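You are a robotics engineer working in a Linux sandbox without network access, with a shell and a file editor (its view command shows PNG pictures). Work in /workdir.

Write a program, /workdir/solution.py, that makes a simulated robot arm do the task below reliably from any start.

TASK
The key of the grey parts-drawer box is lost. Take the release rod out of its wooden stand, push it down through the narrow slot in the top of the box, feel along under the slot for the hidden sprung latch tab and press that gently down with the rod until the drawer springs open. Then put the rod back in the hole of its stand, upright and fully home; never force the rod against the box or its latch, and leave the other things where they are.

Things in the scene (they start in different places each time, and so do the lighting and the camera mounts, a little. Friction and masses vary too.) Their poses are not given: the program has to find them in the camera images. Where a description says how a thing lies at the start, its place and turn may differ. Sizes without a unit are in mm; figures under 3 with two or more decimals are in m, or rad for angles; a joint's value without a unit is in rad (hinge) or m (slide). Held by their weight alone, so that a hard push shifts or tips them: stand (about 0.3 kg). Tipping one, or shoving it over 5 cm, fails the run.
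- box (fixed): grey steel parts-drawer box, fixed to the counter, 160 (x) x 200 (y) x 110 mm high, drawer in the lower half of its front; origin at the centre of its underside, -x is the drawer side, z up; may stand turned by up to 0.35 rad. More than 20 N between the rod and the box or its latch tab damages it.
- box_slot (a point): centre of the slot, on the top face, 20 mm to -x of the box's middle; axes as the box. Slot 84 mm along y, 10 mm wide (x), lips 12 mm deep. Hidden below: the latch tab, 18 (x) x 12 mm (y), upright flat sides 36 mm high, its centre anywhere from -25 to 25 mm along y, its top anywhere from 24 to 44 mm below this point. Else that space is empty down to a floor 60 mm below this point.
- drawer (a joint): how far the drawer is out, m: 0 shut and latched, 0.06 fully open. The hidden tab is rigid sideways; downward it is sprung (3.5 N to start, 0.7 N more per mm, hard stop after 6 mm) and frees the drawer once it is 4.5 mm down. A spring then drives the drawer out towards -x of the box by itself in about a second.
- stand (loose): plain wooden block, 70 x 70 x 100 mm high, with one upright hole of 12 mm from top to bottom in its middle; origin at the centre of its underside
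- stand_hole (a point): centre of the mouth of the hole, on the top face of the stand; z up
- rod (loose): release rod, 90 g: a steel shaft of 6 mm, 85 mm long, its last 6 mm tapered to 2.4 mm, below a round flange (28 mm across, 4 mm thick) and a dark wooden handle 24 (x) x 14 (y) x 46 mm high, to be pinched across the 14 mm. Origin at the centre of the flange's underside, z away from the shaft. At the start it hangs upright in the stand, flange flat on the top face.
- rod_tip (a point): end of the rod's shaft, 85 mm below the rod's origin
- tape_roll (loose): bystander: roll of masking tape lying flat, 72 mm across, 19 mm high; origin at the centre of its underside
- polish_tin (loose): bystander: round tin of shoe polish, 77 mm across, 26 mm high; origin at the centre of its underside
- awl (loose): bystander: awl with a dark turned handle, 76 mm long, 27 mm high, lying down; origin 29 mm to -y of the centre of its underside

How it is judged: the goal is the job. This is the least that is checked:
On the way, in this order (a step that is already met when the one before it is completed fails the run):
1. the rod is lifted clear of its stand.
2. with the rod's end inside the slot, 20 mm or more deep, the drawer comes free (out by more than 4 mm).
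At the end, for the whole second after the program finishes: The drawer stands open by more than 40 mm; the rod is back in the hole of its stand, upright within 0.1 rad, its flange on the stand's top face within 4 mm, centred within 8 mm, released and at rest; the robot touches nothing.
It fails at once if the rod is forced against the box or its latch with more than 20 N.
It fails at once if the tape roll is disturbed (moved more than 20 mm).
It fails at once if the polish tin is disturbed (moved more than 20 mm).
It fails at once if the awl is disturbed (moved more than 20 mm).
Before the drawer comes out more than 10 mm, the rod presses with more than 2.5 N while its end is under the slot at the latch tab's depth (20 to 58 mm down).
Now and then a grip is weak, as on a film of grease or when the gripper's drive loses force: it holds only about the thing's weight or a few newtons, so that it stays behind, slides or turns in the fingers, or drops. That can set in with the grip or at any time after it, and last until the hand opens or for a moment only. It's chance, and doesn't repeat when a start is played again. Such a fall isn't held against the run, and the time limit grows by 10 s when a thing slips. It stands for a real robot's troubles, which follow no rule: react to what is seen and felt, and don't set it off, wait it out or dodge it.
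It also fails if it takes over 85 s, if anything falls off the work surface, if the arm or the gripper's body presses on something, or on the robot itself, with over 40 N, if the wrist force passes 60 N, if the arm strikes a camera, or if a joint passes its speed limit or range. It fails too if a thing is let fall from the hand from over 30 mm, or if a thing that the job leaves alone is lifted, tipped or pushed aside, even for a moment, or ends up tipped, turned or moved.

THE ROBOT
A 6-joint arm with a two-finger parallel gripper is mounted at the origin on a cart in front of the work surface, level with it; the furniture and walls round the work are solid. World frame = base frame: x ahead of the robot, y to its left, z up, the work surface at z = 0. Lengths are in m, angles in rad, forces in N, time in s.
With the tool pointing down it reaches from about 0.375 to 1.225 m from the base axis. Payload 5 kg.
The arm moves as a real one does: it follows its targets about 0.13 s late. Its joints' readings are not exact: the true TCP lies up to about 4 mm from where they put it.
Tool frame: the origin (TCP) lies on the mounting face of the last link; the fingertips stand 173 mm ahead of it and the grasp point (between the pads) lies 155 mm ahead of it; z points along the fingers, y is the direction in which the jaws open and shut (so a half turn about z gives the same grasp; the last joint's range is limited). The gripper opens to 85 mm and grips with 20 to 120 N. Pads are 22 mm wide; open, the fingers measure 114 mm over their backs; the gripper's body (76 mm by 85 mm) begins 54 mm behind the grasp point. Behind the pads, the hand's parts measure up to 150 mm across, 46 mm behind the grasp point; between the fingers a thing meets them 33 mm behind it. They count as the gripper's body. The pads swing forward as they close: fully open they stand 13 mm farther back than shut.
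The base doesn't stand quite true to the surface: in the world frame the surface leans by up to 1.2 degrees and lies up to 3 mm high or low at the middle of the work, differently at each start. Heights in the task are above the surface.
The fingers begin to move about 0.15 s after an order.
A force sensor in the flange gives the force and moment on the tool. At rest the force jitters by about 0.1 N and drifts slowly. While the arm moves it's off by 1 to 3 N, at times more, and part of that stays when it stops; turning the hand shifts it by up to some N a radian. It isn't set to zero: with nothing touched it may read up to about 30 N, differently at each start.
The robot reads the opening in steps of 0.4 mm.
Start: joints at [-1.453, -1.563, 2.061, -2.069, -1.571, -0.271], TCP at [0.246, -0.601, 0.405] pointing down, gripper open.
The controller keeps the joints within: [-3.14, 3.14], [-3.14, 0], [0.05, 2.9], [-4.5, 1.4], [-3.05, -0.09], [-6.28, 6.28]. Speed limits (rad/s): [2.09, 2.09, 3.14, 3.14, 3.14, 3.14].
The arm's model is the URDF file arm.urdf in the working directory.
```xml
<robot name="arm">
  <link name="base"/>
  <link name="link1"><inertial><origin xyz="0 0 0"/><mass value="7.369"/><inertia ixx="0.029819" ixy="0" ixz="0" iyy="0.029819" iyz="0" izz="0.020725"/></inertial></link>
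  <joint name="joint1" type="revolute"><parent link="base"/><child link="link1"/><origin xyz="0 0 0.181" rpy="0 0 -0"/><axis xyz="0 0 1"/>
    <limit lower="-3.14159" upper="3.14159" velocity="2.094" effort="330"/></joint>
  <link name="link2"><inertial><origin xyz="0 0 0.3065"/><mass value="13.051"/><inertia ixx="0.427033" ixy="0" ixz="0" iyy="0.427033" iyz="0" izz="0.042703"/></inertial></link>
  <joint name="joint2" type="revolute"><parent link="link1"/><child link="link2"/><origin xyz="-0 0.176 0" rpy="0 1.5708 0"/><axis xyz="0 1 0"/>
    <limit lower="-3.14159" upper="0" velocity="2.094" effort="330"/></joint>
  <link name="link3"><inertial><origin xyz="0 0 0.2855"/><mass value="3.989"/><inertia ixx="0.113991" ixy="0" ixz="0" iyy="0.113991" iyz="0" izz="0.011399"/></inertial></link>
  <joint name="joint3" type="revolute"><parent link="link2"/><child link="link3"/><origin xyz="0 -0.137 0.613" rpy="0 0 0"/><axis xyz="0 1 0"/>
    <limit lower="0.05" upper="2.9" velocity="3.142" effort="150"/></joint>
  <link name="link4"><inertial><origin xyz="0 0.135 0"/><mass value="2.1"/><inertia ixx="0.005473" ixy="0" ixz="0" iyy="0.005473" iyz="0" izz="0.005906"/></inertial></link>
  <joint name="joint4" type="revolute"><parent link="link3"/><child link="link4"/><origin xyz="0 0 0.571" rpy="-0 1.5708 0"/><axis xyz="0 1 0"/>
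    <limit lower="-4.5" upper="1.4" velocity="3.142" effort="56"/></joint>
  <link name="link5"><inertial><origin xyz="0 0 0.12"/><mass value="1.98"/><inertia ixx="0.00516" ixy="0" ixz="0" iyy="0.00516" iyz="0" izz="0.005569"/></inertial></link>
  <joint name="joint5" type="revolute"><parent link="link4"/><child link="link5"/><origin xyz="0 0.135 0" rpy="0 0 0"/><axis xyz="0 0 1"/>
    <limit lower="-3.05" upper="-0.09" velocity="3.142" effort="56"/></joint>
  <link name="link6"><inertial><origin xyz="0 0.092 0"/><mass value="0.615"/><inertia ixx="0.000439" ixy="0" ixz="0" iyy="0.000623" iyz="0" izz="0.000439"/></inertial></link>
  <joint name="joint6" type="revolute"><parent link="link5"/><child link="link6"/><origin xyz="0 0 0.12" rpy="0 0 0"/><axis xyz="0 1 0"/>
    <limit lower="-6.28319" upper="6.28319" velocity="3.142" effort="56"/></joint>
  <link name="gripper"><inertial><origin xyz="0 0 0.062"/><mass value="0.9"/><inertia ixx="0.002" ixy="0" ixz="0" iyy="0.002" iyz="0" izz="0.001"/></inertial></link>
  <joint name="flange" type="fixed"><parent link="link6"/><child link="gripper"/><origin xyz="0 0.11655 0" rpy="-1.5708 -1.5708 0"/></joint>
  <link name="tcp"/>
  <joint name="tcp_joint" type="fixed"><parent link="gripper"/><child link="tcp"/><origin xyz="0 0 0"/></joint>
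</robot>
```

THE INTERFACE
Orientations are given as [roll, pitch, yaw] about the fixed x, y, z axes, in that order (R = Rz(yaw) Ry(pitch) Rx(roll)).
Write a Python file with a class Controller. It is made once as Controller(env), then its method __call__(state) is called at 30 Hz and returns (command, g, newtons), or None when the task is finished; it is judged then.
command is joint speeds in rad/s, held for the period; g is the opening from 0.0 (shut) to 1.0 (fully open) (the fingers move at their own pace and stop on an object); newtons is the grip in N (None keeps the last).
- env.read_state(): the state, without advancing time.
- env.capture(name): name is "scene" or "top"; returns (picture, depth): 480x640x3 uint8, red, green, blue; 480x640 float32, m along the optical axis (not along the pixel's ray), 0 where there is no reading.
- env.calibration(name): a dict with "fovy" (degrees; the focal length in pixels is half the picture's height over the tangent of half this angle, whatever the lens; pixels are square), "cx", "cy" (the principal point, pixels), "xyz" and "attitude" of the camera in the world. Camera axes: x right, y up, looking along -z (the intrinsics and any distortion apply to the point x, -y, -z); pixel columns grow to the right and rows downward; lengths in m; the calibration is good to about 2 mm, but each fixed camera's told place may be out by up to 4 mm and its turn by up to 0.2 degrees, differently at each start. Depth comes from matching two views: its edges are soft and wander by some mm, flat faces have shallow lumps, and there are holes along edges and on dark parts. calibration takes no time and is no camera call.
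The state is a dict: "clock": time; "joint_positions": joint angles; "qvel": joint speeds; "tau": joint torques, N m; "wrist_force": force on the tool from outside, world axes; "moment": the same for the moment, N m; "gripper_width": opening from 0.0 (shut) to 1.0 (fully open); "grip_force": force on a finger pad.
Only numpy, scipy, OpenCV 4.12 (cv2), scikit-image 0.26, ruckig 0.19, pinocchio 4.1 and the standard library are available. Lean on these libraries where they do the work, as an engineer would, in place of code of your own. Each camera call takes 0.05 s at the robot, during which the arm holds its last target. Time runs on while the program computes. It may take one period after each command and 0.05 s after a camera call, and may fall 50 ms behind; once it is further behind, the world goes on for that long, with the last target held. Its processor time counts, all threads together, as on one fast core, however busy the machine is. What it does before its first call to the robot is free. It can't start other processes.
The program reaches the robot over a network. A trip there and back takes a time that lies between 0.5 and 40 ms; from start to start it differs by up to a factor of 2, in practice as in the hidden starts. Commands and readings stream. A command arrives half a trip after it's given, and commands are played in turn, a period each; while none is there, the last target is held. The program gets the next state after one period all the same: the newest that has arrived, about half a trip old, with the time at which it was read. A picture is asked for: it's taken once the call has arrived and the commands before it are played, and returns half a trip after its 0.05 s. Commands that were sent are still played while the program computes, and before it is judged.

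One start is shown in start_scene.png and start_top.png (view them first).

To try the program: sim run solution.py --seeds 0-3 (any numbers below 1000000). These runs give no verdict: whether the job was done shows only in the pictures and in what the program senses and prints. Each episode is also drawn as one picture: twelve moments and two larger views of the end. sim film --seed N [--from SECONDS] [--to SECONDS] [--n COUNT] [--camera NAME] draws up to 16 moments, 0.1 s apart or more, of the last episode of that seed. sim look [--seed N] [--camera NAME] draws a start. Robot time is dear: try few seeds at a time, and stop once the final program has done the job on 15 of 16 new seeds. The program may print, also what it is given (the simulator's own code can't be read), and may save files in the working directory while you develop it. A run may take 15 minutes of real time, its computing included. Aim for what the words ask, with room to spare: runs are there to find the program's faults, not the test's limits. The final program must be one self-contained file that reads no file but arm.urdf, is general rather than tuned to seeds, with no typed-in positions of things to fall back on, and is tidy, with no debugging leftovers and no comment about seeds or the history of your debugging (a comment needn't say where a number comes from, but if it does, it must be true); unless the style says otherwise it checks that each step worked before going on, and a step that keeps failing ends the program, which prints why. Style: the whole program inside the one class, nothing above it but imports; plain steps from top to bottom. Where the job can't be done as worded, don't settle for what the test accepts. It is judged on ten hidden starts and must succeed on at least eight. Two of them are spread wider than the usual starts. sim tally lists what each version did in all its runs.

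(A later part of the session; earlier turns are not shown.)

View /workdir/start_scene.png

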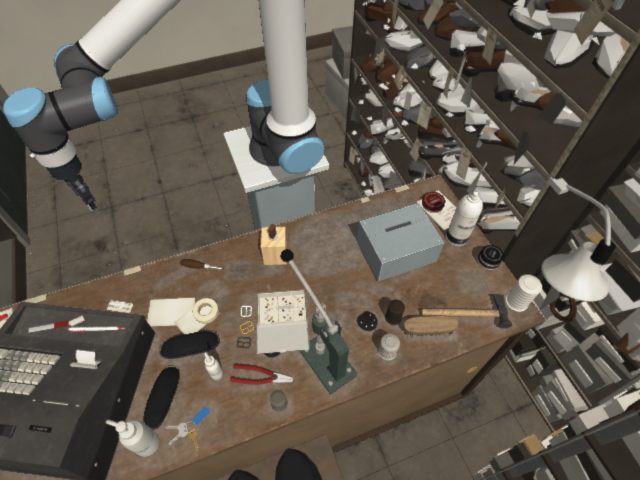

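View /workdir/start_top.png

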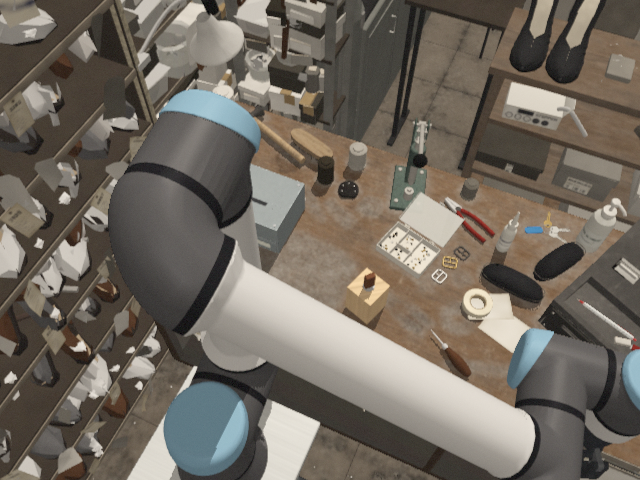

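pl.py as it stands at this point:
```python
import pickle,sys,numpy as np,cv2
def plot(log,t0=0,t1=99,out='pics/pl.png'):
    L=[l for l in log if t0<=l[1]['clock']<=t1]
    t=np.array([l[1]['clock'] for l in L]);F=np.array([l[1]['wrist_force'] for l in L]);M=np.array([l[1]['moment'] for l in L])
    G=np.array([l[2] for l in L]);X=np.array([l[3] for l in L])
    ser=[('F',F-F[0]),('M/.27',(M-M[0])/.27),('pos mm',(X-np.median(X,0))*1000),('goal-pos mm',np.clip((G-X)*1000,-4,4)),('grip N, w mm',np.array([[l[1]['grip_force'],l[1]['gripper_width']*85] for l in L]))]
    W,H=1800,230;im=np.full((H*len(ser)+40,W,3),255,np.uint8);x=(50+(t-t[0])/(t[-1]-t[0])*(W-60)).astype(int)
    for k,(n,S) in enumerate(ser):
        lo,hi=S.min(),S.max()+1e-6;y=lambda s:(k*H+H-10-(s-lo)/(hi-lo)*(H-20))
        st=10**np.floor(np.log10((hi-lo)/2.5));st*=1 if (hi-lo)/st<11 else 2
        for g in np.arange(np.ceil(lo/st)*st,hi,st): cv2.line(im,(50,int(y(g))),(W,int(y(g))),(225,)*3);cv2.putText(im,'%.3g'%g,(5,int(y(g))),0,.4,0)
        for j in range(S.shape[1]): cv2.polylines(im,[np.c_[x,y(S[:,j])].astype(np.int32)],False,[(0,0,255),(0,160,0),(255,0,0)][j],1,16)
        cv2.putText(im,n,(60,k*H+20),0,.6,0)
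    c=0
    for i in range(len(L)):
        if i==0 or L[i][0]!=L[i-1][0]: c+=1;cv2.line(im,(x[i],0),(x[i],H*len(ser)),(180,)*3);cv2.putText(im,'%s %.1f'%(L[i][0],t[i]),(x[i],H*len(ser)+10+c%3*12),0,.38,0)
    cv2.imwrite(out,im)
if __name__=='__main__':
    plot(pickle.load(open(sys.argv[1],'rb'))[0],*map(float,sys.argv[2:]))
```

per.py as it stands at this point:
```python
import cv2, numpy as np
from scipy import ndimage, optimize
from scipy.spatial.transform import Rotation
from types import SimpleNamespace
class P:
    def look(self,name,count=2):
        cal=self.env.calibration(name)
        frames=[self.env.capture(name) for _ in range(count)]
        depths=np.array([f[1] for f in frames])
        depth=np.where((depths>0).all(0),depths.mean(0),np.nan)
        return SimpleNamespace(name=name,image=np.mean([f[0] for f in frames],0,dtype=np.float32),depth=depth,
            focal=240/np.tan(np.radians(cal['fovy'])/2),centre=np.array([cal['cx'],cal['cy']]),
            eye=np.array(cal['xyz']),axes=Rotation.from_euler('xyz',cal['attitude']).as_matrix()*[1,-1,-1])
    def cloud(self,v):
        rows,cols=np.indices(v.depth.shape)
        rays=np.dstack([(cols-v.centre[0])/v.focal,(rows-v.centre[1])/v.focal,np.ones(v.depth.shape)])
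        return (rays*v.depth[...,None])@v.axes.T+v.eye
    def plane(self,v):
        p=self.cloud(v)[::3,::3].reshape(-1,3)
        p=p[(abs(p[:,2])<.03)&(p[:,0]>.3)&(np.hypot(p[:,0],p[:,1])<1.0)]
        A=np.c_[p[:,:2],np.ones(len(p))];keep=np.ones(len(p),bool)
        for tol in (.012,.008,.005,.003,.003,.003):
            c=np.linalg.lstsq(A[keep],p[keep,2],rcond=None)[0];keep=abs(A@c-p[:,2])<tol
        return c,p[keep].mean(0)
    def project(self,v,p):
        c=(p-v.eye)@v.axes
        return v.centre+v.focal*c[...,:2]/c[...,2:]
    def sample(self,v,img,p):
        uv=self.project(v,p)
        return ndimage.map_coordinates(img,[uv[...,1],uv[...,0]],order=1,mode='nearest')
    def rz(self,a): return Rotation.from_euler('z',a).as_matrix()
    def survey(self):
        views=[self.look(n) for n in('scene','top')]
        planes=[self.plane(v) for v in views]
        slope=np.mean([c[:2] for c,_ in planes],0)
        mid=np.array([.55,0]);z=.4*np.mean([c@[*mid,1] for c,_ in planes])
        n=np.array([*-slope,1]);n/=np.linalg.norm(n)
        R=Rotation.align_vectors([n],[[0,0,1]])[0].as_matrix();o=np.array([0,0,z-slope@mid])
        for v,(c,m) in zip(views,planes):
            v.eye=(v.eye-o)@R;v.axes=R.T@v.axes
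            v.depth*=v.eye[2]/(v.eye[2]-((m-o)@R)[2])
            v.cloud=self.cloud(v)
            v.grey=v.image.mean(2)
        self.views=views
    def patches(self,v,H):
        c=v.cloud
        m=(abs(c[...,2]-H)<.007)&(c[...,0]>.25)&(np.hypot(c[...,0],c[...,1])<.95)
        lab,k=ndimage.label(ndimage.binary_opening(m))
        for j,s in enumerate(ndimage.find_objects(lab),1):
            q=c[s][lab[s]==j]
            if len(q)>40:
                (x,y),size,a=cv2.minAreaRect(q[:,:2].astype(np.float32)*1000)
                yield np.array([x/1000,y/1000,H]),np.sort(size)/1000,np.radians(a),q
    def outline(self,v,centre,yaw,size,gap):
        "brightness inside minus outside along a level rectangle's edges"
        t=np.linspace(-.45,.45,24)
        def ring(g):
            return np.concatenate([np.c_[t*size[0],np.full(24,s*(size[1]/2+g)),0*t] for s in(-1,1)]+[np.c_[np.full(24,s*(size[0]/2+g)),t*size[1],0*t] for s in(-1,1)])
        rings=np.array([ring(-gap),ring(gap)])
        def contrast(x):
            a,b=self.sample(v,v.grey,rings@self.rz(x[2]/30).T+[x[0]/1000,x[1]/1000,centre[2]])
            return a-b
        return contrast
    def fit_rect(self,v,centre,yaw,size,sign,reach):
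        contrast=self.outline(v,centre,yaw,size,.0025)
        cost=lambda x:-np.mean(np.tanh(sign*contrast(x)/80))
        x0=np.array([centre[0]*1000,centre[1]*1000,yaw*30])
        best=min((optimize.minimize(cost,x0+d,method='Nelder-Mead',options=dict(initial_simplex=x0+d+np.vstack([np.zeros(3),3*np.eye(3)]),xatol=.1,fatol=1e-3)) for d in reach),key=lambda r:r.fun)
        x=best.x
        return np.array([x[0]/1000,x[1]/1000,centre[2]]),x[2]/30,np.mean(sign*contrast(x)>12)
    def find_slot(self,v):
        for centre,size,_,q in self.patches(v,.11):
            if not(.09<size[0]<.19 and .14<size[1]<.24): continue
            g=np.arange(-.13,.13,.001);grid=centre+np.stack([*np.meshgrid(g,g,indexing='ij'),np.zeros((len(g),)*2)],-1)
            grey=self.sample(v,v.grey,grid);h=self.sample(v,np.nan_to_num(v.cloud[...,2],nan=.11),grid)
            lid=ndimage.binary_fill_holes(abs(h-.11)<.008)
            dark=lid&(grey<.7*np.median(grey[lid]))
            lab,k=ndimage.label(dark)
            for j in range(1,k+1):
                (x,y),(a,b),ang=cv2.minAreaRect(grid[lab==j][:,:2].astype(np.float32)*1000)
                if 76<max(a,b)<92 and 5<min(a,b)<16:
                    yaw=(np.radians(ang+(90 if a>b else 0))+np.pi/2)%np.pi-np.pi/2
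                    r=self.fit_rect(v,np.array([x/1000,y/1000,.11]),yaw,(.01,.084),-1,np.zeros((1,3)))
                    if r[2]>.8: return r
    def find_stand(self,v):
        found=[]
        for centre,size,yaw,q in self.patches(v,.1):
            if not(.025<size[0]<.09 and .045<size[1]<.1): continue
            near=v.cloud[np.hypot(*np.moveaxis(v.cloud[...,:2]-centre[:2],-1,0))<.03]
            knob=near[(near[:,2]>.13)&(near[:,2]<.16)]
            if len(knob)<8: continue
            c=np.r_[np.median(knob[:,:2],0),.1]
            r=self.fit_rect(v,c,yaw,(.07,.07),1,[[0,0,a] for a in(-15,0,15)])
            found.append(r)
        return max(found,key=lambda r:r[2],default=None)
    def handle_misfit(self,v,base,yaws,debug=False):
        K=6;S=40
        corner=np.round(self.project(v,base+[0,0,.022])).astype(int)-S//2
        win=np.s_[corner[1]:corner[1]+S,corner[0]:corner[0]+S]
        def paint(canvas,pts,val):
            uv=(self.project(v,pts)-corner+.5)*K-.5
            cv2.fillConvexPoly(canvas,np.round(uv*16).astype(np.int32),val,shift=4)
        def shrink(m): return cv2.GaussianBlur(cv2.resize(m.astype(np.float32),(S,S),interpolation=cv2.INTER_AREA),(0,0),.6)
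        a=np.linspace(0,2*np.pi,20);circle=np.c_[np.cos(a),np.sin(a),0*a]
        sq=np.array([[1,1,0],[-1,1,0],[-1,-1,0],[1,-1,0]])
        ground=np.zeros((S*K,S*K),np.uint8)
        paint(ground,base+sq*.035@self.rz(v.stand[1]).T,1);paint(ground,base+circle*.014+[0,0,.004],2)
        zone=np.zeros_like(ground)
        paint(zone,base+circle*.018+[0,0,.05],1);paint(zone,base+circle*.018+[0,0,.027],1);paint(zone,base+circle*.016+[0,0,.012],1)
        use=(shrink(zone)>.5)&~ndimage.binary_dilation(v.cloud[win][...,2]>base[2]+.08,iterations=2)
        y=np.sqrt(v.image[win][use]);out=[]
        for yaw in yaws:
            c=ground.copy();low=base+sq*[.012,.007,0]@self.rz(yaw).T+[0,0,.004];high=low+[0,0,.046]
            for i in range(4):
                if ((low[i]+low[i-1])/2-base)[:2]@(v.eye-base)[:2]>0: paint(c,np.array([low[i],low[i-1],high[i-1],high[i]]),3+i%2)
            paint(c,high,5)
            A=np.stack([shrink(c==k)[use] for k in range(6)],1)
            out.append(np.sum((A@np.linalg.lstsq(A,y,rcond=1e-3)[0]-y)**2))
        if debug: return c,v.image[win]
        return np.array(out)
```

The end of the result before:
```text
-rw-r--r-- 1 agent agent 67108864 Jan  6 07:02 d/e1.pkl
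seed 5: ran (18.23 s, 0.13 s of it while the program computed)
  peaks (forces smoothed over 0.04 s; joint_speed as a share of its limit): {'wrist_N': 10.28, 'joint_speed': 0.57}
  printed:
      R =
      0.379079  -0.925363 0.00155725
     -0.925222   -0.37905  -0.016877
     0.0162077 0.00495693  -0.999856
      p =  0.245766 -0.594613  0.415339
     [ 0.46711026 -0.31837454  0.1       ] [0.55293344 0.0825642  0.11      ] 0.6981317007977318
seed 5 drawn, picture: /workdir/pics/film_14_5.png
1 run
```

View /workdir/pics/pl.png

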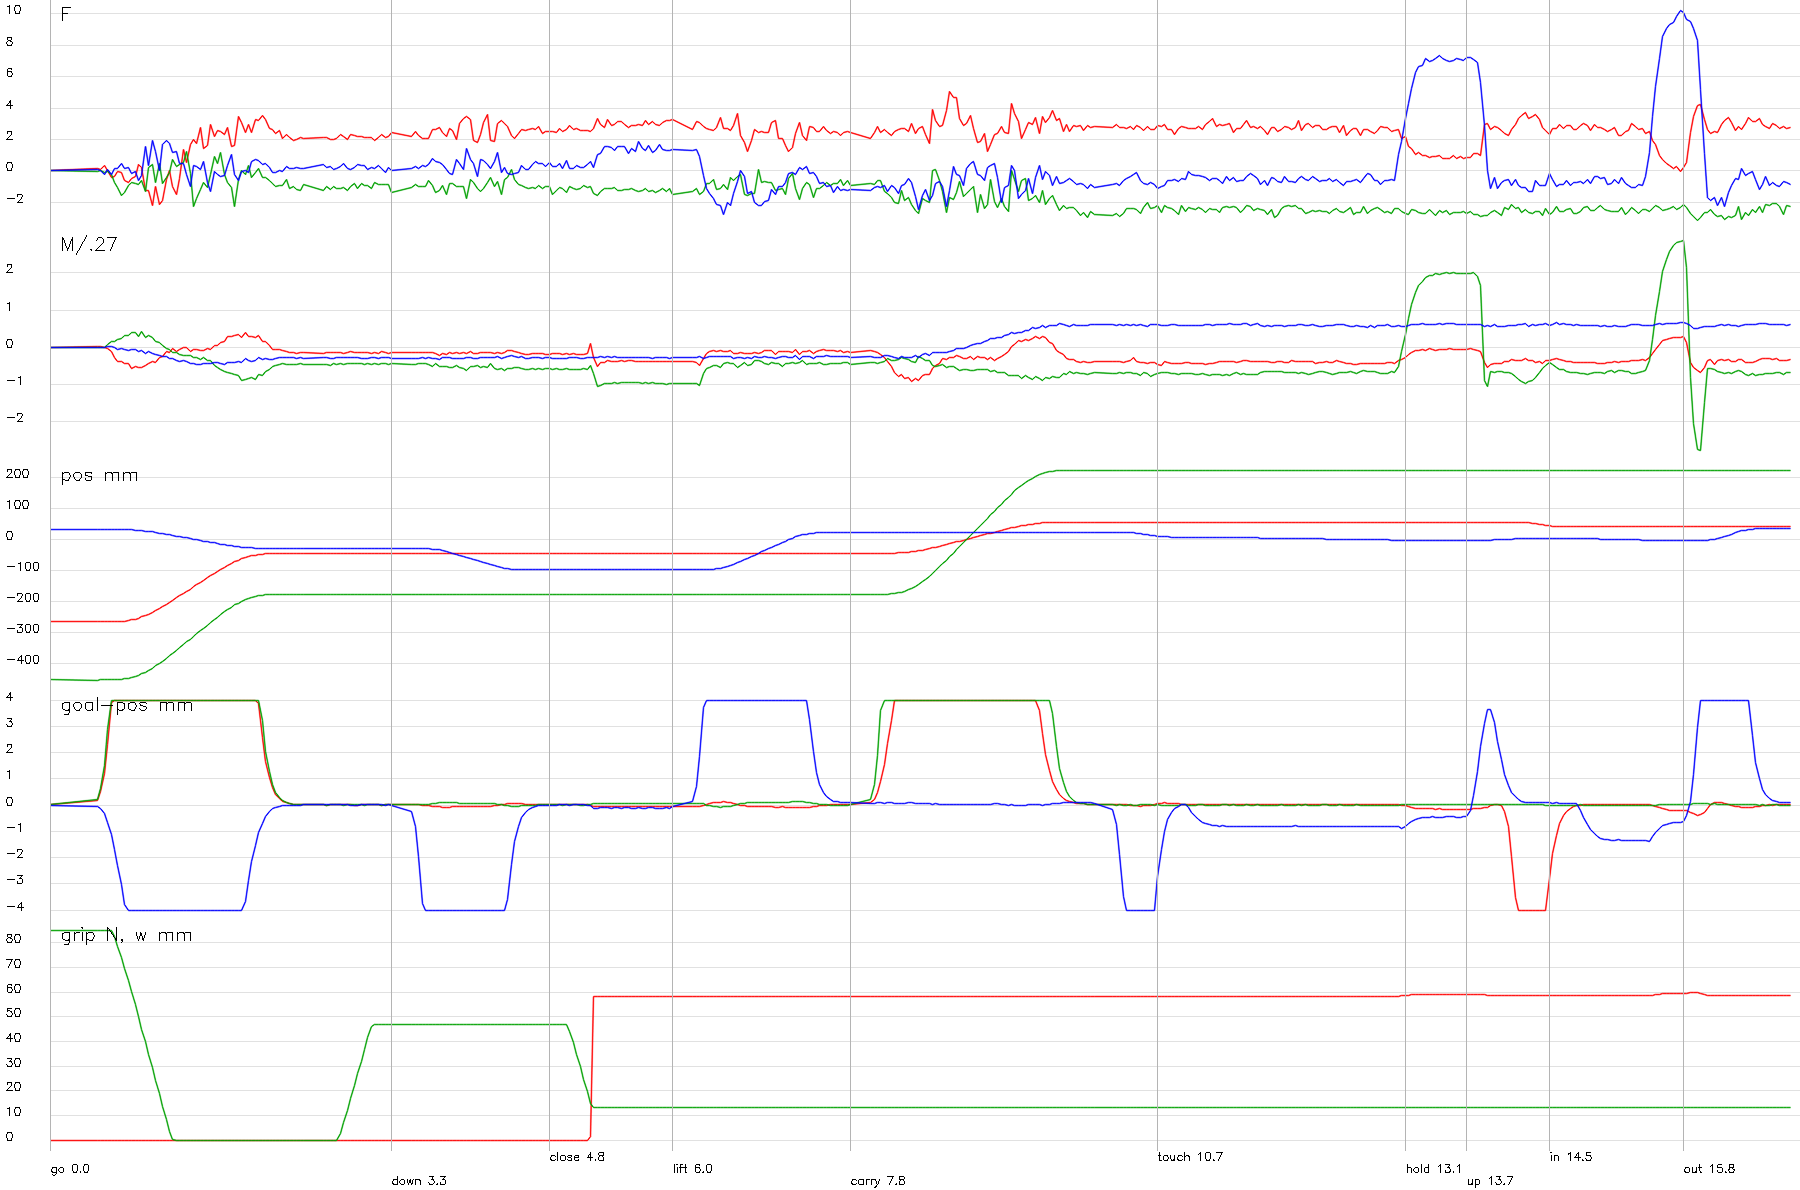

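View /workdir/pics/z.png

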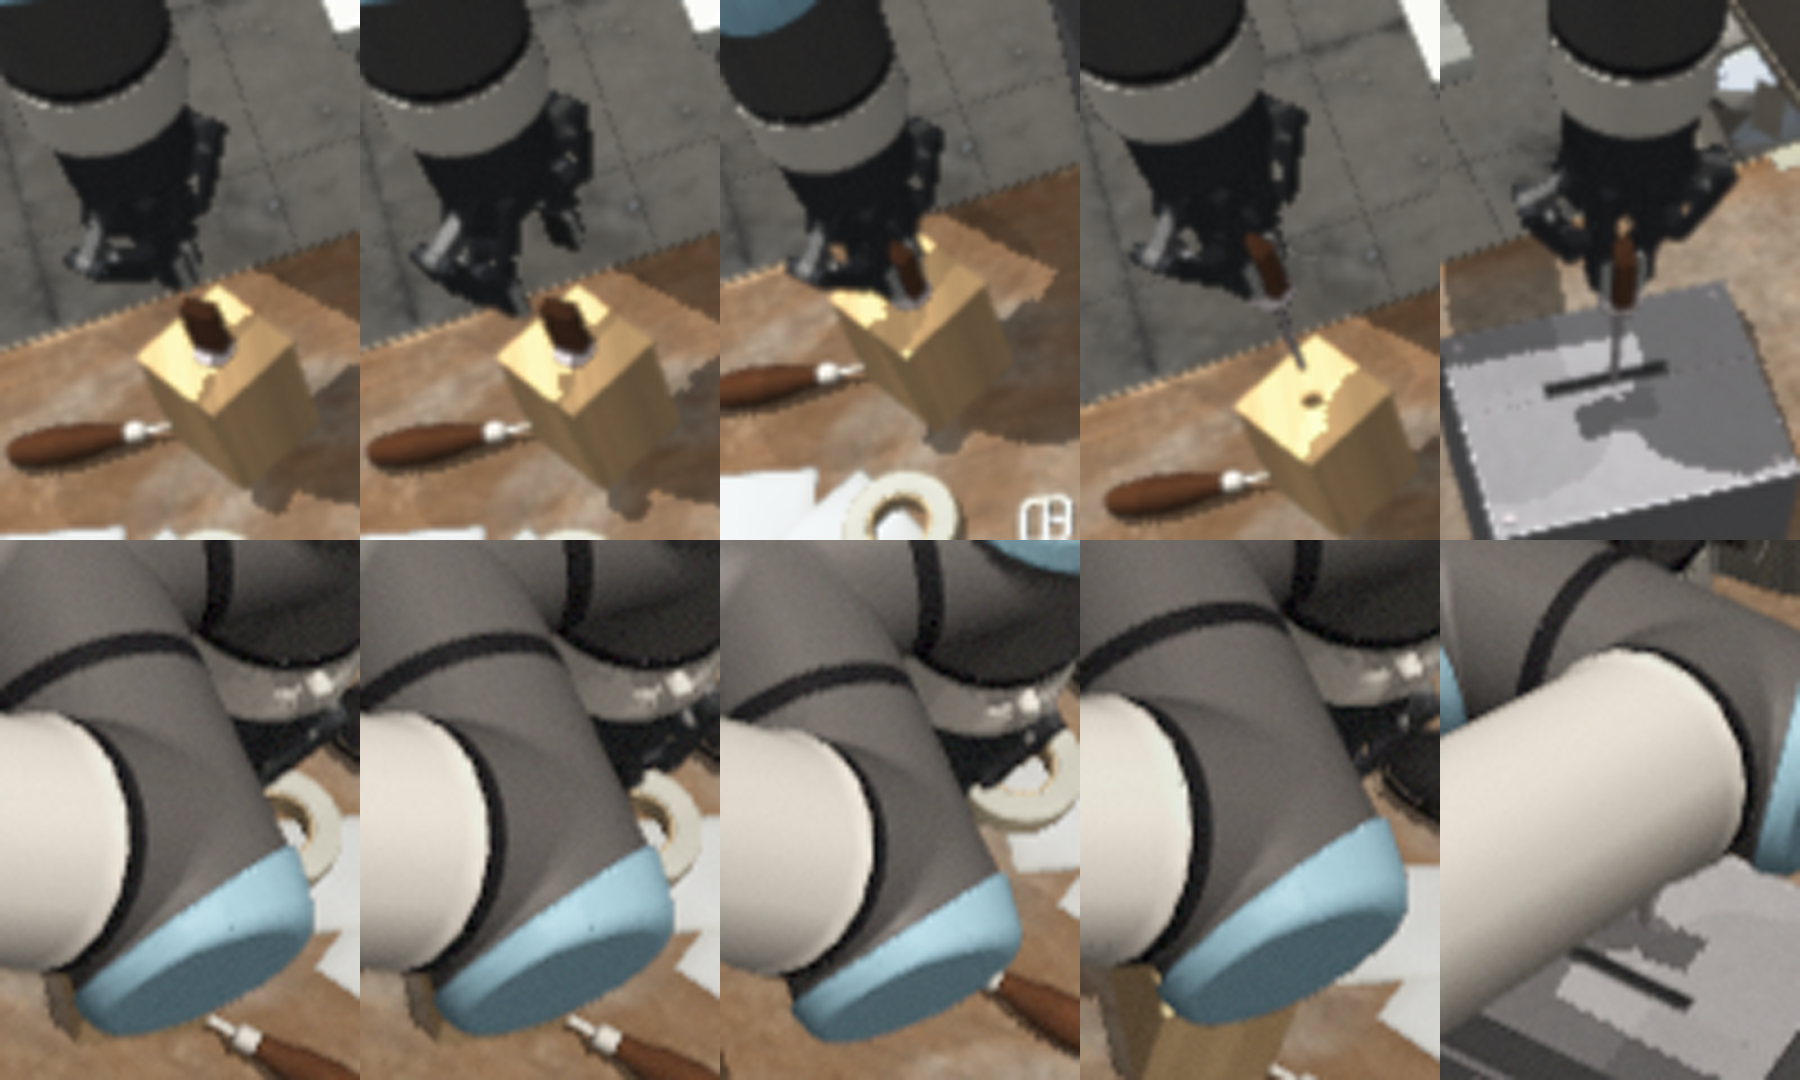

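```bash
cd /workdir; cat > solution.py <<'E'
from types import SimpleNamespace

import cv2
import numpy as np
import pinocchio as pin
import ruckig
from scipy import ndimage, optimize
from scipy.spatial.transform import Rotation


class Controller:
    """Opens the drawer box with the release rod and puts the rod back.

    The cameras place things to a few millimetres; the rest is done by touch. Positions are in
    the bench frame, whose plane z = 0 is the work surface. Every step is a generator that
    yields one joint-speed command per period.
    """

    class Failed(Exception):
        """A step did not work."""

    DT = 1 / 30
    UP = np.array([0.0, 0.0, 1.0])
    STROKE = 0.085            # widest opening of the jaws
    FINGERS = 0.173           # TCP to fingertips
    GRIP = 60.0
    SENSOR = 0.10             # how far behind the TCP the moments are taken to act
    SHAFT = 0.085
    FLANGE = 0.004
    HANDLE = np.array([0.024, 0.014, 0.046])
    BOX_TOP = 0.110
    STAND_TOP = 0.100

    def __init__(self, env):
        self.env = env
        self.model = pin.buildModelFromUrdf("arm.urdf")
        self.data = self.model.createData()
        self.tcp = self.model.getFrameId("tcp")
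        self.opening = self.STROKE
        self.steps = self.job()

    def __call__(self, state):
        self.state = state
        speeds = next(self.steps, None)
        return None if speeds is None else (speeds, self.opening / self.STROKE, self.GRIP)

    # ------------------------------------------------------------------ the job

    def job(self):
        try:
            self.survey()
            yield from self.take_rod()
            yield from self.enter_slot()
            yield from self.find_tab()
            yield from self.press_tab()
            yield from self.leave_slot()
            yield from self.return_rod()
        except self.Failed as why:
            print("Stopped:", why)

    def take_rod(self):
        turn = self.pointing_down(self.handle_yaw)
        self.opening = 0.05
        flange = self.hole + self.UP * (self.FLANGE + self.FINGERS)
        yield from self.move(flange + self.UP * 0.075, turn)
        yield from self.move(flange + self.UP * 0.012, speed=0.12)
        yield from self.close_round_handle()
        seat = yield from self.feel(-self.UP, 0.024, 0.010, 2.0, lever=self.FINGERS)
        if seat is None:
            raise self.Failed("the fingertips did not find the flange")
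        yield from self.move(seat + self.UP * 0.0015)
        self.opening = 0.0
        yield from self.wait(0.5)
        self.check_held()
        self.home = self.goal.copy()
        self.length = self.FINGERS + self.FLANGE + self.SHAFT
        yield from self.move(self.home.translation + self.UP * 0.125, speed=0.15)
        self.check_held()

    def close_round_handle(self):
        """Brings the jaws up to the handle, giving way to the finger that touches first."""
        self.opening = 0.032
        yield from self.tare()
        jaw = self.goal.rotation[:, 1]
        for opening in np.r_[np.linspace(0.032, 0.017, 24), np.full(10, 0.017)]:
            self.opening = opening
            yield self.shift(self.give_way([jaw], self.FINGERS - 0.02, 0.01))

    def enter_slot(self):
        turn = self.pointing_down(self.slot_yaw)
        across, along = self.turned(self.slot_yaw).T[:2]
        entry = self.slot + along * 0.022 + self.UP * self.length
        yield from self.move(entry + across * 0.016 + self.UP * 0.03, turn)
        yield from self.move(entry + across * 0.016 + self.UP * 0.008)
        lid = yield from self.feel(-self.UP, 0.018, 0.008, 2.0)
        if lid is None:
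            raise self.Failed("the rod did not find the top of the box")
        entry[2] = self.lid = lid[2]
        yield from self.probe(entry, [across * d for d in (0, -0.005, 0.005, -0.01, 0.01)], [across])
        lips = []
        for side in (across, -across):
            lips.append((yield from self.feel(side, 0.008, 0.005, 0.6)))
            if lips[-1] is None:
                raise self.Failed("the rod did not find the lips of the slot")
        yield from self.move(np.mean(lips, 0))

    def probe(self, mouth, offsets, free):
        """Tries the offsets from the mouth of an opening until the rod's end goes in."""
        for offset in offsets:
            yield from self.move(np.r_[self.goal.translation[:2], mouth[2] + 0.002])
            yield from self.move(mouth + offset + self.UP * 0.002)
            if (yield from self.feel(-self.UP, 0.017, 0.008, 2.5, free)) is None:
                return
        raise self.Failed("the rod's end did not find the opening")

    def find_tab(self):
        across, along = self.turned(self.slot_yaw).T[:2]
        end = yield from self.feel(along, 0.03, 0.010, 0.8, [across])
        if end is None:
            raise self.Failed("the rod did not find the end of the slot")
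        yield from self.move(end - along * 0.0025)
        if (yield from self.feel(-self.UP, 0.039, 0.02, 3.0, [across])) is not None:
            raise self.Failed("the rod did not go down")
        side = yield from self.feel(-along, 0.06, 0.010, 0.8, [across])
        if side is None:
            raise self.Failed("the rod did not find the tab")
        yield from self.move(side + along * 0.0015)
        yield from self.move(np.r_[self.goal.translation[:2], self.lid - 0.019])
        yield from self.move(np.r_[(side - along * 0.009)[:2], self.lid - 0.019])

    def press_tab(self):
        top = yield from self.feel(-self.UP, 0.03, 0.012, 2.0)
        if top is None:
            raise self.Failed("the rod did not land on the tab")
        yield from self.feel(-self.UP, 0.012, 0.004, 8.3, tare=False)
        yield from self.wait(0.5)

    def leave_slot(self):
        yield from self.move(np.r_[self.goal.translation[:2], self.lid + 0.03], speed=0.1)
        self.check_held()

    def return_rod(self):
        home, turn = self.home.translation, self.home.rotation
        yield from self.move(home + self.UP * 0.125, turn)
        yield from self.move(home + self.UP * (self.SHAFT + 0.002))
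        x, y = turn.T[:2]
        offsets = [x * i + y * j for i, j in ((0, 0), (0, .005), (0, -.005), (.006, 0), (-.006, 0))]
        yield from self.probe(home + self.UP * self.SHAFT, offsets, [x, y])
        yield from self.feel(-self.UP, 0.062, 0.03, 4.0, [x, y])
        seat = yield from self.feel(-self.UP, 0.016, 0.008, 2.0, [x, y])
        if seat is None:
            raise self.Failed("the flange did not land on the stand")
        self.opening = 0.045
        yield from self.wait(0.6)
        yield from self.move(self.goal.translation + self.UP * 0.1)
        yield from self.wait(0.3)

    def check_held(self):
        if not 0.011 < self.state["gripper_width"] * self.STROKE < 0.016:
            raise self.Failed("the rod is not in the hand")

    # ------------------------------------------------------------------ moving and feeling

    @staticmethod
    def turned(yaw):
        return Rotation.from_euler("z", yaw).as_matrix()

    def pointing_down(self, yaw):
        """Tool turn with its x axis along yaw or against it, whichever is nearer."""
        now = np.arctan2(self.goal.rotation[1, 0], self.goal.rotation[0, 0])
        return self.turned(yaw + np.pi * round((now - yaw) / np.pi)) * [1, -1, -1]

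    def pose(self, joints):
        pin.framesForwardKinematics(self.model, self.data, joints)
        return self.bench.actInv(self.data.oMf[self.tcp])

    def command(self, goal):
        """Joint speeds that bring the arm's target to the goal in one period."""
        joints = self.joints.copy()
        for _ in range(3):
            error = pin.log6(self.pose(joints).actInv(goal)).vector
            jacobian = pin.computeFrameJacobian(self.model, self.data, joints, self.tcp)
            joints += np.linalg.solve(jacobian, error)
        speeds = (joints - self.joints) / self.DT
        self.joints, self.goal = joints, goal
        return speeds

    def shift(self, velocity):
        return self.command(pin.SE3(self.goal.rotation, self.goal.translation + velocity * self.DT))

    def wait(self, seconds):
        for _ in range(round(seconds / self.DT)):
            yield np.zeros(6)

    def move(self, place, turn=None, speed=0.35):
        """Moves the TCP in a straight line."""
        start = self.goal
        way = place - start.translation
        twist = np.zeros(3) if turn is None else pin.log3(start.rotation.T @ turn)
        length = max(np.linalg.norm(way), 0.25 * np.linalg.norm(twist))
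        if length < 1e-4:
            return
        limits, profile = ruckig.InputParameter(1), ruckig.Trajectory(1)
        limits.target_position = [length]
        limits.max_velocity, limits.max_acceleration, limits.max_jerk = [speed], [0.8], [6.0]
        ruckig.Ruckig(1).calculate(limits, profile)
        for time in np.arange(0, profile.duration, self.DT) + self.DT:
            done = profile.at_time(min(time, profile.duration))[0][0] / length
            yield self.command(pin.SE3(start.rotation @ pin.exp3(done * twist), start.translation + done * way))

    def wrench(self):
        return np.array([self.state["wrist_force"], self.state["moment"]]) @ self.bench.rotation

    def tare(self):
        yield from self.wait(0.2)
        readings = []
        for _ in range(4):
            yield np.zeros(6)
            readings.append(self.wrench())
        self.zero = np.mean(readings, 0)

    def load(self, lever):
        """Force on a point of the tool's axis; across it the moment is the finer gauge."""
        force, moment = self.wrench() - self.zero
        axis = self.goal.rotation[:, 2]
        return axis * (force @ axis) + np.cross(moment, axis) / (lever + self.SENSOR)

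    def give_way(self, free, lever, gain):
        """Velocity that yields to sideways forces along the free directions."""
        velocity = np.zeros(3)
        for direction in free:
            push = self.load(lever) @ direction
            velocity += direction * np.clip(gain * (push - np.clip(push, -0.2, 0.2)), -0.008, 0.008)
        return velocity

    def feel(self, direction, distance, speed, force, free=(), lever=None, tare=True):
        """Advances until something resists; returns the TCP's place then, or None."""
        lever = lever or self.length
        if tare:
            yield from self.tare()
        count = int(np.ceil(distance / speed / self.DT))
        for step in range(count + 5):
            velocity = direction * distance / count / self.DT * (step < count)
            yield self.shift(velocity + self.give_way(free, lever, 0.002))
            if -self.load(lever) @ direction > force:
                place = self.pose(self.state["joint_positions"]).translation
                ahead = (self.goal.translation - place) @ direction
                yield self.shift(-direction * (ahead + 0.0005) / self.DT)
                return self.goal.translation + direction * 0.0005
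        return None

    # ------------------------------------------------------------------ seeing

    def survey(self):
        """Finds the work surface, the slot, the stand and the handle's turn."""
        self.views = [self.capture(name) for name in ("scene", "top")]
        self.level()
        self.joints = np.array(self.state["joint_positions"])
        self.goal = self.pose(self.joints)
        for view in self.views:
            view.slot, view.stand = self.find_slot(view), self.find_stand(view)
        slots = [view.slot for view in self.views if view.slot]
        stands = [view.stand for view in self.views if view.stand]
        if not slots or not stands:
            raise self.Failed("the cameras do not show the box's slot and the stand")
        apart = np.zeros(3)
        for pair in (slots, stands):
            if len(pair) == 2:
                apart = pair[1].centre - pair[0].centre
        for view, sign in zip(self.views, (0.5, -0.5)):
            view.bias = sign * apart
        self.slot = np.mean([v.slot.centre + v.bias for v in self.views if v.slot], 0)
        self.slot_yaw = np.mean([slot.yaw for slot in slots])
        self.hole = np.mean([v.stand.centre + v.bias for v in self.views if v.stand], 0)
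        yaws = np.radians(np.arange(-90, 90, 6))
        self.handle_yaw = yaws[np.argmin(sum(self.handle_misfit(v, yaws) for v in self.views if v.stand))]

    def capture(self, name):
        calibration = self.env.calibration(name)
        pictures, depths = zip(*[self.env.capture(name) for _ in range(2)])
        return SimpleNamespace(
            name=name,
            picture=np.mean(pictures, 0, dtype=np.float32),
            depth=np.where(np.min(depths, 0) > 0, np.mean(depths, 0), np.nan),
            focal=240 / np.tan(np.radians(calibration["fovy"]) / 2),
            centre=np.array([calibration["cx"], calibration["cy"]]),
            eye=np.array(calibration["xyz"]),
            axes=Rotation.from_euler("xyz", calibration["attitude"]).as_matrix() * [1, -1, -1])

    @staticmethod
    def unproject(view, depth):
        rows, columns = np.indices(depth.shape)
        rays = np.dstack([columns - view.centre[0], rows - view.centre[1], np.full(depth.shape, view.focal)])
        return rays * depth[..., None] / view.focal @ view.axes.T + view.eye

    @staticmethod
    def project(view, points):
        local = (points - view.eye) @ view.axes
        return view.centre + view.focal * local[..., :2] / local[..., 2:]

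    def sample(self, view, picture, points):
        pixels = self.project(view, points)
        return ndimage.map_coordinates(picture, [pixels[..., 1], pixels[..., 0]], order=1, mode="nearest")

    def level(self):
        """Sets up the bench frame and expresses both views in it."""
        slopes, middles = [], []
        for view in self.views:
            points = self.unproject(view, view.depth)[::3, ::3].reshape(-1, 3)
            points = points[(abs(points[:, 2]) < 0.03) & (points[:, 0] > 0.3) & (np.hypot(*points.T[:2]) < 1.0)]
            terms, flat = np.c_[points[:, :2], np.ones(len(points))], np.ones(len(points), bool)
            for tolerance in (0.012, 0.008, 0.005, 0.003, 0.003):
                plane = np.linalg.lstsq(terms[flat], points[flat, 2], rcond=None)[0]
                flat = abs(terms @ plane - points[:, 2]) < tolerance
            slopes.append(plane[:2])
            middles.append(points[flat].mean(0))
        tilt = Rotation.align_vectors([[*-np.mean(slopes, 0), 1]], [self.UP])[0].as_matrix()
        # The depth's own height error is no smaller than the surface's, so it is only half believed.
        origin = np.mean(middles, 0) * [1, 1, 0.5]
        origin -= tilt[:, :2] @ (origin @ tilt)[:2]
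        self.bench = pin.SE3(tilt, origin)
        for view, middle in zip(self.views, middles):
            view.eye, view.axes = (view.eye - origin) @ tilt, tilt.T @ view.axes
            view.scale = view.eye[2] / (view.eye[2] - (middle - origin) @ tilt[:, 2])
            view.cloud = self.unproject(view, view.depth * view.scale)
            view.grey = view.picture.mean(2)

    @staticmethod
    def bounds(points):
        """Centre, sides (short, long) and the short side's direction of the enclosing rectangle."""
        centre, sides, angle = cv2.minAreaRect(points[:, :2].astype(np.float32) * 1000)
        yaw = np.radians(angle + 90 * (sides[0] > sides[1]))
        return np.array(centre) / 1000, np.sort(sides) / 1000, (yaw + np.pi / 2) % np.pi - np.pi / 2

    def patches(self, view, height):
        """Bounds of the level patches at a height, in front of the robot."""
        x, y, z = np.moveaxis(view.cloud, -1, 0)
        labels, _ = ndimage.label(ndimage.binary_opening((abs(z - height) < 0.007) & (x > 0.25) & (np.hypot(x, y) < 1.0)))
        for label, window in enumerate(ndimage.find_objects(labels), 1):
            points = view.cloud[window][labels[window] == label]
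            if len(points) > 40:
                yield self.bounds(points)

    def fit_rectangle(self, view, centre, yaws, size, brighter):
        """Fits a level rectangle to its edges in the picture; quality is the share of them found."""
        run, rim = np.linspace(-0.9, 0.9, 24), np.ones(24)
        edge = np.vstack([np.c_[run, rim], np.c_[run, -rim], np.c_[rim, run], np.c_[-rim, run]])
        rings = np.array([np.c_[edge * size / 2 + np.trunc(edge) * gap, np.zeros(96)] for gap in (-0.0025, 0.0025)])

        def contrast(x):
            inside, outside = self.sample(view, view.grey, rings @ self.turned(x[2]).T + [x[0], x[1], centre[2]])
            return (inside - outside) * (1 if brighter else -1)

        simplex = np.vstack([np.zeros(3), np.diag([0.003, 0.003, 0.1])])
        fits = [optimize.minimize(lambda x: -np.mean(np.tanh(contrast(x) / 80)), start, method="Nelder-Mead",
                                  options=dict(initial_simplex=start + simplex, xatol=1e-3, fatol=1e-4))
                for start in (np.r_[centre[:2], yaw] for yaw in yaws)]
        x = min(fits, key=lambda fit: fit.fun).x
        return SimpleNamespace(centre=np.r_[x[:2], centre[2]], yaw=x[2], quality=np.mean(contrast(x) > 12))

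    def find_slot(self, view):
        """The dark bar of the slot's size on a patch of the box's height and size."""
        steps = np.arange(-0.13, 0.13, 0.001)
        for centre, (short, long), _ in self.patches(view, self.BOX_TOP):
            if not (0.09 < short < 0.19 and 0.14 < long < 0.24):
                continue
            grid = np.dstack(np.meshgrid(centre[0] + steps, centre[1] + steps, self.BOX_TOP))
            grey = self.sample(view, view.grey, grid)
            height = self.sample(view, np.nan_to_num(view.cloud[..., 2], nan=self.BOX_TOP), grid)
            lid = ndimage.binary_fill_holes(abs(height - self.BOX_TOP) < 0.008)
            labels, count = ndimage.label(lid & (grey < 0.7 * np.median(grey[lid])))
            for label in range(1, count + 1):
                middle, (width, length), yaw = self.bounds(grid[labels == label])
                if 0.005 < width < 0.016 and 0.076 < length < 0.092:
                    slot = self.fit_rectangle(view, np.r_[middle, self.BOX_TOP], [yaw], (0.010, 0.084), False)
                    if slot.quality > 0.8:
                        return slot
        return None

    def find_stand(self, view):
        """The bright square of the stand's height and size with a handle standing on it."""
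        raised = view.cloud[abs(view.cloud[..., 2] - self.STAND_TOP - 0.045) < 0.015]
        stands = []
        for centre, (short, long), yaw in self.patches(view, self.STAND_TOP):
            handle = raised[np.linalg.norm(raised[:, :2] - centre, axis=1) < 0.03]
            if 0.025 < short < 0.09 and 0.045 < long < 0.1 and len(handle) >= 8:
                guess = np.r_[np.median(handle[:, :2], 0), self.STAND_TOP]
                stands.append(self.fit_rectangle(view, guess, yaw + np.array([-0.5, 0, 0.5]), (0.07, 0.07), True))
        return max((s for s in stands if s.quality > 0.6), key=lambda s: s.quality, default=None)

    def handle_misfit(self, view, yaws):
        """For each yaw, how badly a drawing of the standing handle explains the picture."""
        size, fine, base = 40, 4, view.stand.centre
        corner = np.round(self.project(view, base + self.UP * 0.022)).astype(int) - size // 2
        window = np.s_[corner[1]:corner[1] + size, corner[0]:corner[0] + size]
        square = np.array([[1, 1, 0], [-1, 1, 0], [-1, -1, 0], [1, -1, 0]]) / 2
        angles = np.linspace(0, 2 * np.pi, 20)
        circle = np.c_[np.cos(angles), np.sin(angles), 0 * angles]

        def paint(canvas, points, part):
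            pixels = (self.project(view, points) - corner + 0.5) * fine - 0.5
            cv2.fillConvexPoly(canvas, np.round(pixels * 16).astype(np.int32), part, shift=4)

        def cover(mask):
            coarse = cv2.resize(mask.astype(np.float32), (size, size), interpolation=cv2.INTER_AREA)
            return cv2.GaussianBlur(coarse, (0, 0), 0.6)

        ground, zone = np.zeros((2, size * fine, size * fine), np.uint8)
        paint(ground, base + 0.07 * square @ self.turned(view.stand.yaw).T, 1)
        paint(ground, base + 0.014 * circle + self.UP * self.FLANGE, 2)
        for height in (0.014, 0.03, 0.05):
            paint(zone, base + 0.018 * circle + self.UP * height, 1)
        hidden = ndimage.binary_dilation(view.cloud[window][..., 2] > base[2] + 0.08, iterations=2)
        used = (cover(zone) > 0.5) & ~hidden
        colours = np.sqrt(view.picture[window][used])

        def misfit(yaw, middle):
            canvas = ground.copy()
            low = middle + square * self.HANDLE @ self.turned(yaw).T + self.UP * self.FLANGE
            high = low + self.UP * self.HANDLE[2]
            for i in range(4):
                if (low[i] + low[i - 1] - 2 * middle)[:2] @ (view.eye - middle)[:2] > 0:
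                    paint(canvas, np.array([low[i], low[i - 1], high[i - 1], high[i]]), 3 + i % 2)
            paint(canvas, high, 5)
            parts = np.stack([cover(canvas == part)[used] for part in range(6)], 1)
            return np.sum((parts @ np.linalg.lstsq(parts, colours, rcond=1e-3)[0] - colours) ** 2)

        nudges = [np.array([x, y, 0]) for x in (-0.001, 0, 0.001) for y in (-0.001, 0, 0.001)]
        return np.array([min(misfit(yaw, base + nudge) for nudge in nudges) for yaw in yaws])
E
cat > hook.py <<'E'

import pickle as _pk, os as _os, inspect as _in
_Base=Controller
class Controller(_Base):
    def __init__(s,env):
        super().__init__(env);s.log=[];s.last='';s.pics=[];s.out=[]
        s.key='%.4f'%env.calibration('scene')['xyz'][0]
    def names(s):
        g=s.steps;n=[]
        while g is not None and hasattr(g,'gi_code'): n.append(g.gi_code.co_name);g=g.gi_yieldfrom
        return n
    def snap(s,tag):
        s.pics.append((tag,s.env.capture('scene'),s.env.capture('top')))
    def feel(s,d,*a,**k):
        p0=s.goal.translation.copy()
        r=yield from super().feel(d,*a,**k)
        s.out.append('%s%s'%('xyz'[np.abs(d).argmax()],'-' if r is None else '%.1f'%((r-p0)@d*1000)))
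        return r
    def __call__(s,st):
        try: r=super().__call__(st)
        except Exception:
            s.dump();raise
        n=s.names();step=n[1] if len(n)>1 else 'end'
        if step!=s.last: s.out.append('\n[%.1f %s]'%(st['clock'],step));s.last=step
        if hasattr(s,'goal'): s.log.append(('/'.join(x[:5] for x in n[1:2]+n[-1:]),st,s.goal.translation.copy(),s.pose(st['joint_positions']).translation.copy()))
        if r is None: s.dump()
        elif st['clock']>84 and not hasattr(s,'late'): s.late=1;s.dump()
        return r
    def dump(s):
        print(s.key,' '.join(s.out).replace('\n',''))
        s.snap('end')
        V=[{k:v for k,v in vars(w).items() if k not in('cloud','grey')} for w in s.views]
        _pk.dump((s.log,s.pics,V,{k:v for k,v in vars(s).items() if k in('slot','slot_yaw','hole','handle_yaw','lid')}),open('/workdir/d/r%s.pkl'%s.key,'wb'))
E
cat > go.sh <<'E'
cat solution.py hook.py $2 > t.py; sim run t.py --seeds $1
E
sh go.sh 5; python pl.py $(ls -t d/r*|head -1) 3 99
```

View /workdir/pics/pl.png

```text
seed 5: ran (45.38 s, 0.28 s of it while the program computed)
  peaks (forces smoothed over 0.04 s; joint_speed as a share of its limit): {'wrist_N': 21.1, 'joint_speed': 0.58}
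  printed:
    1.2400 [0.0 take_rod] z10.7 [7.9 enter_slot] z1.3 z- x2.9 x3.6 [16.8 find_tab] y21.5 z- y50.5 [29.0 press_tab] z17.5 z3.5 [32.6 leave_slot] [33.6 return_rod] z- z- z4.2 [43.9 end]
seed 5 drawn, picture: /workdir/pics/film_15_5.png
1 run
```

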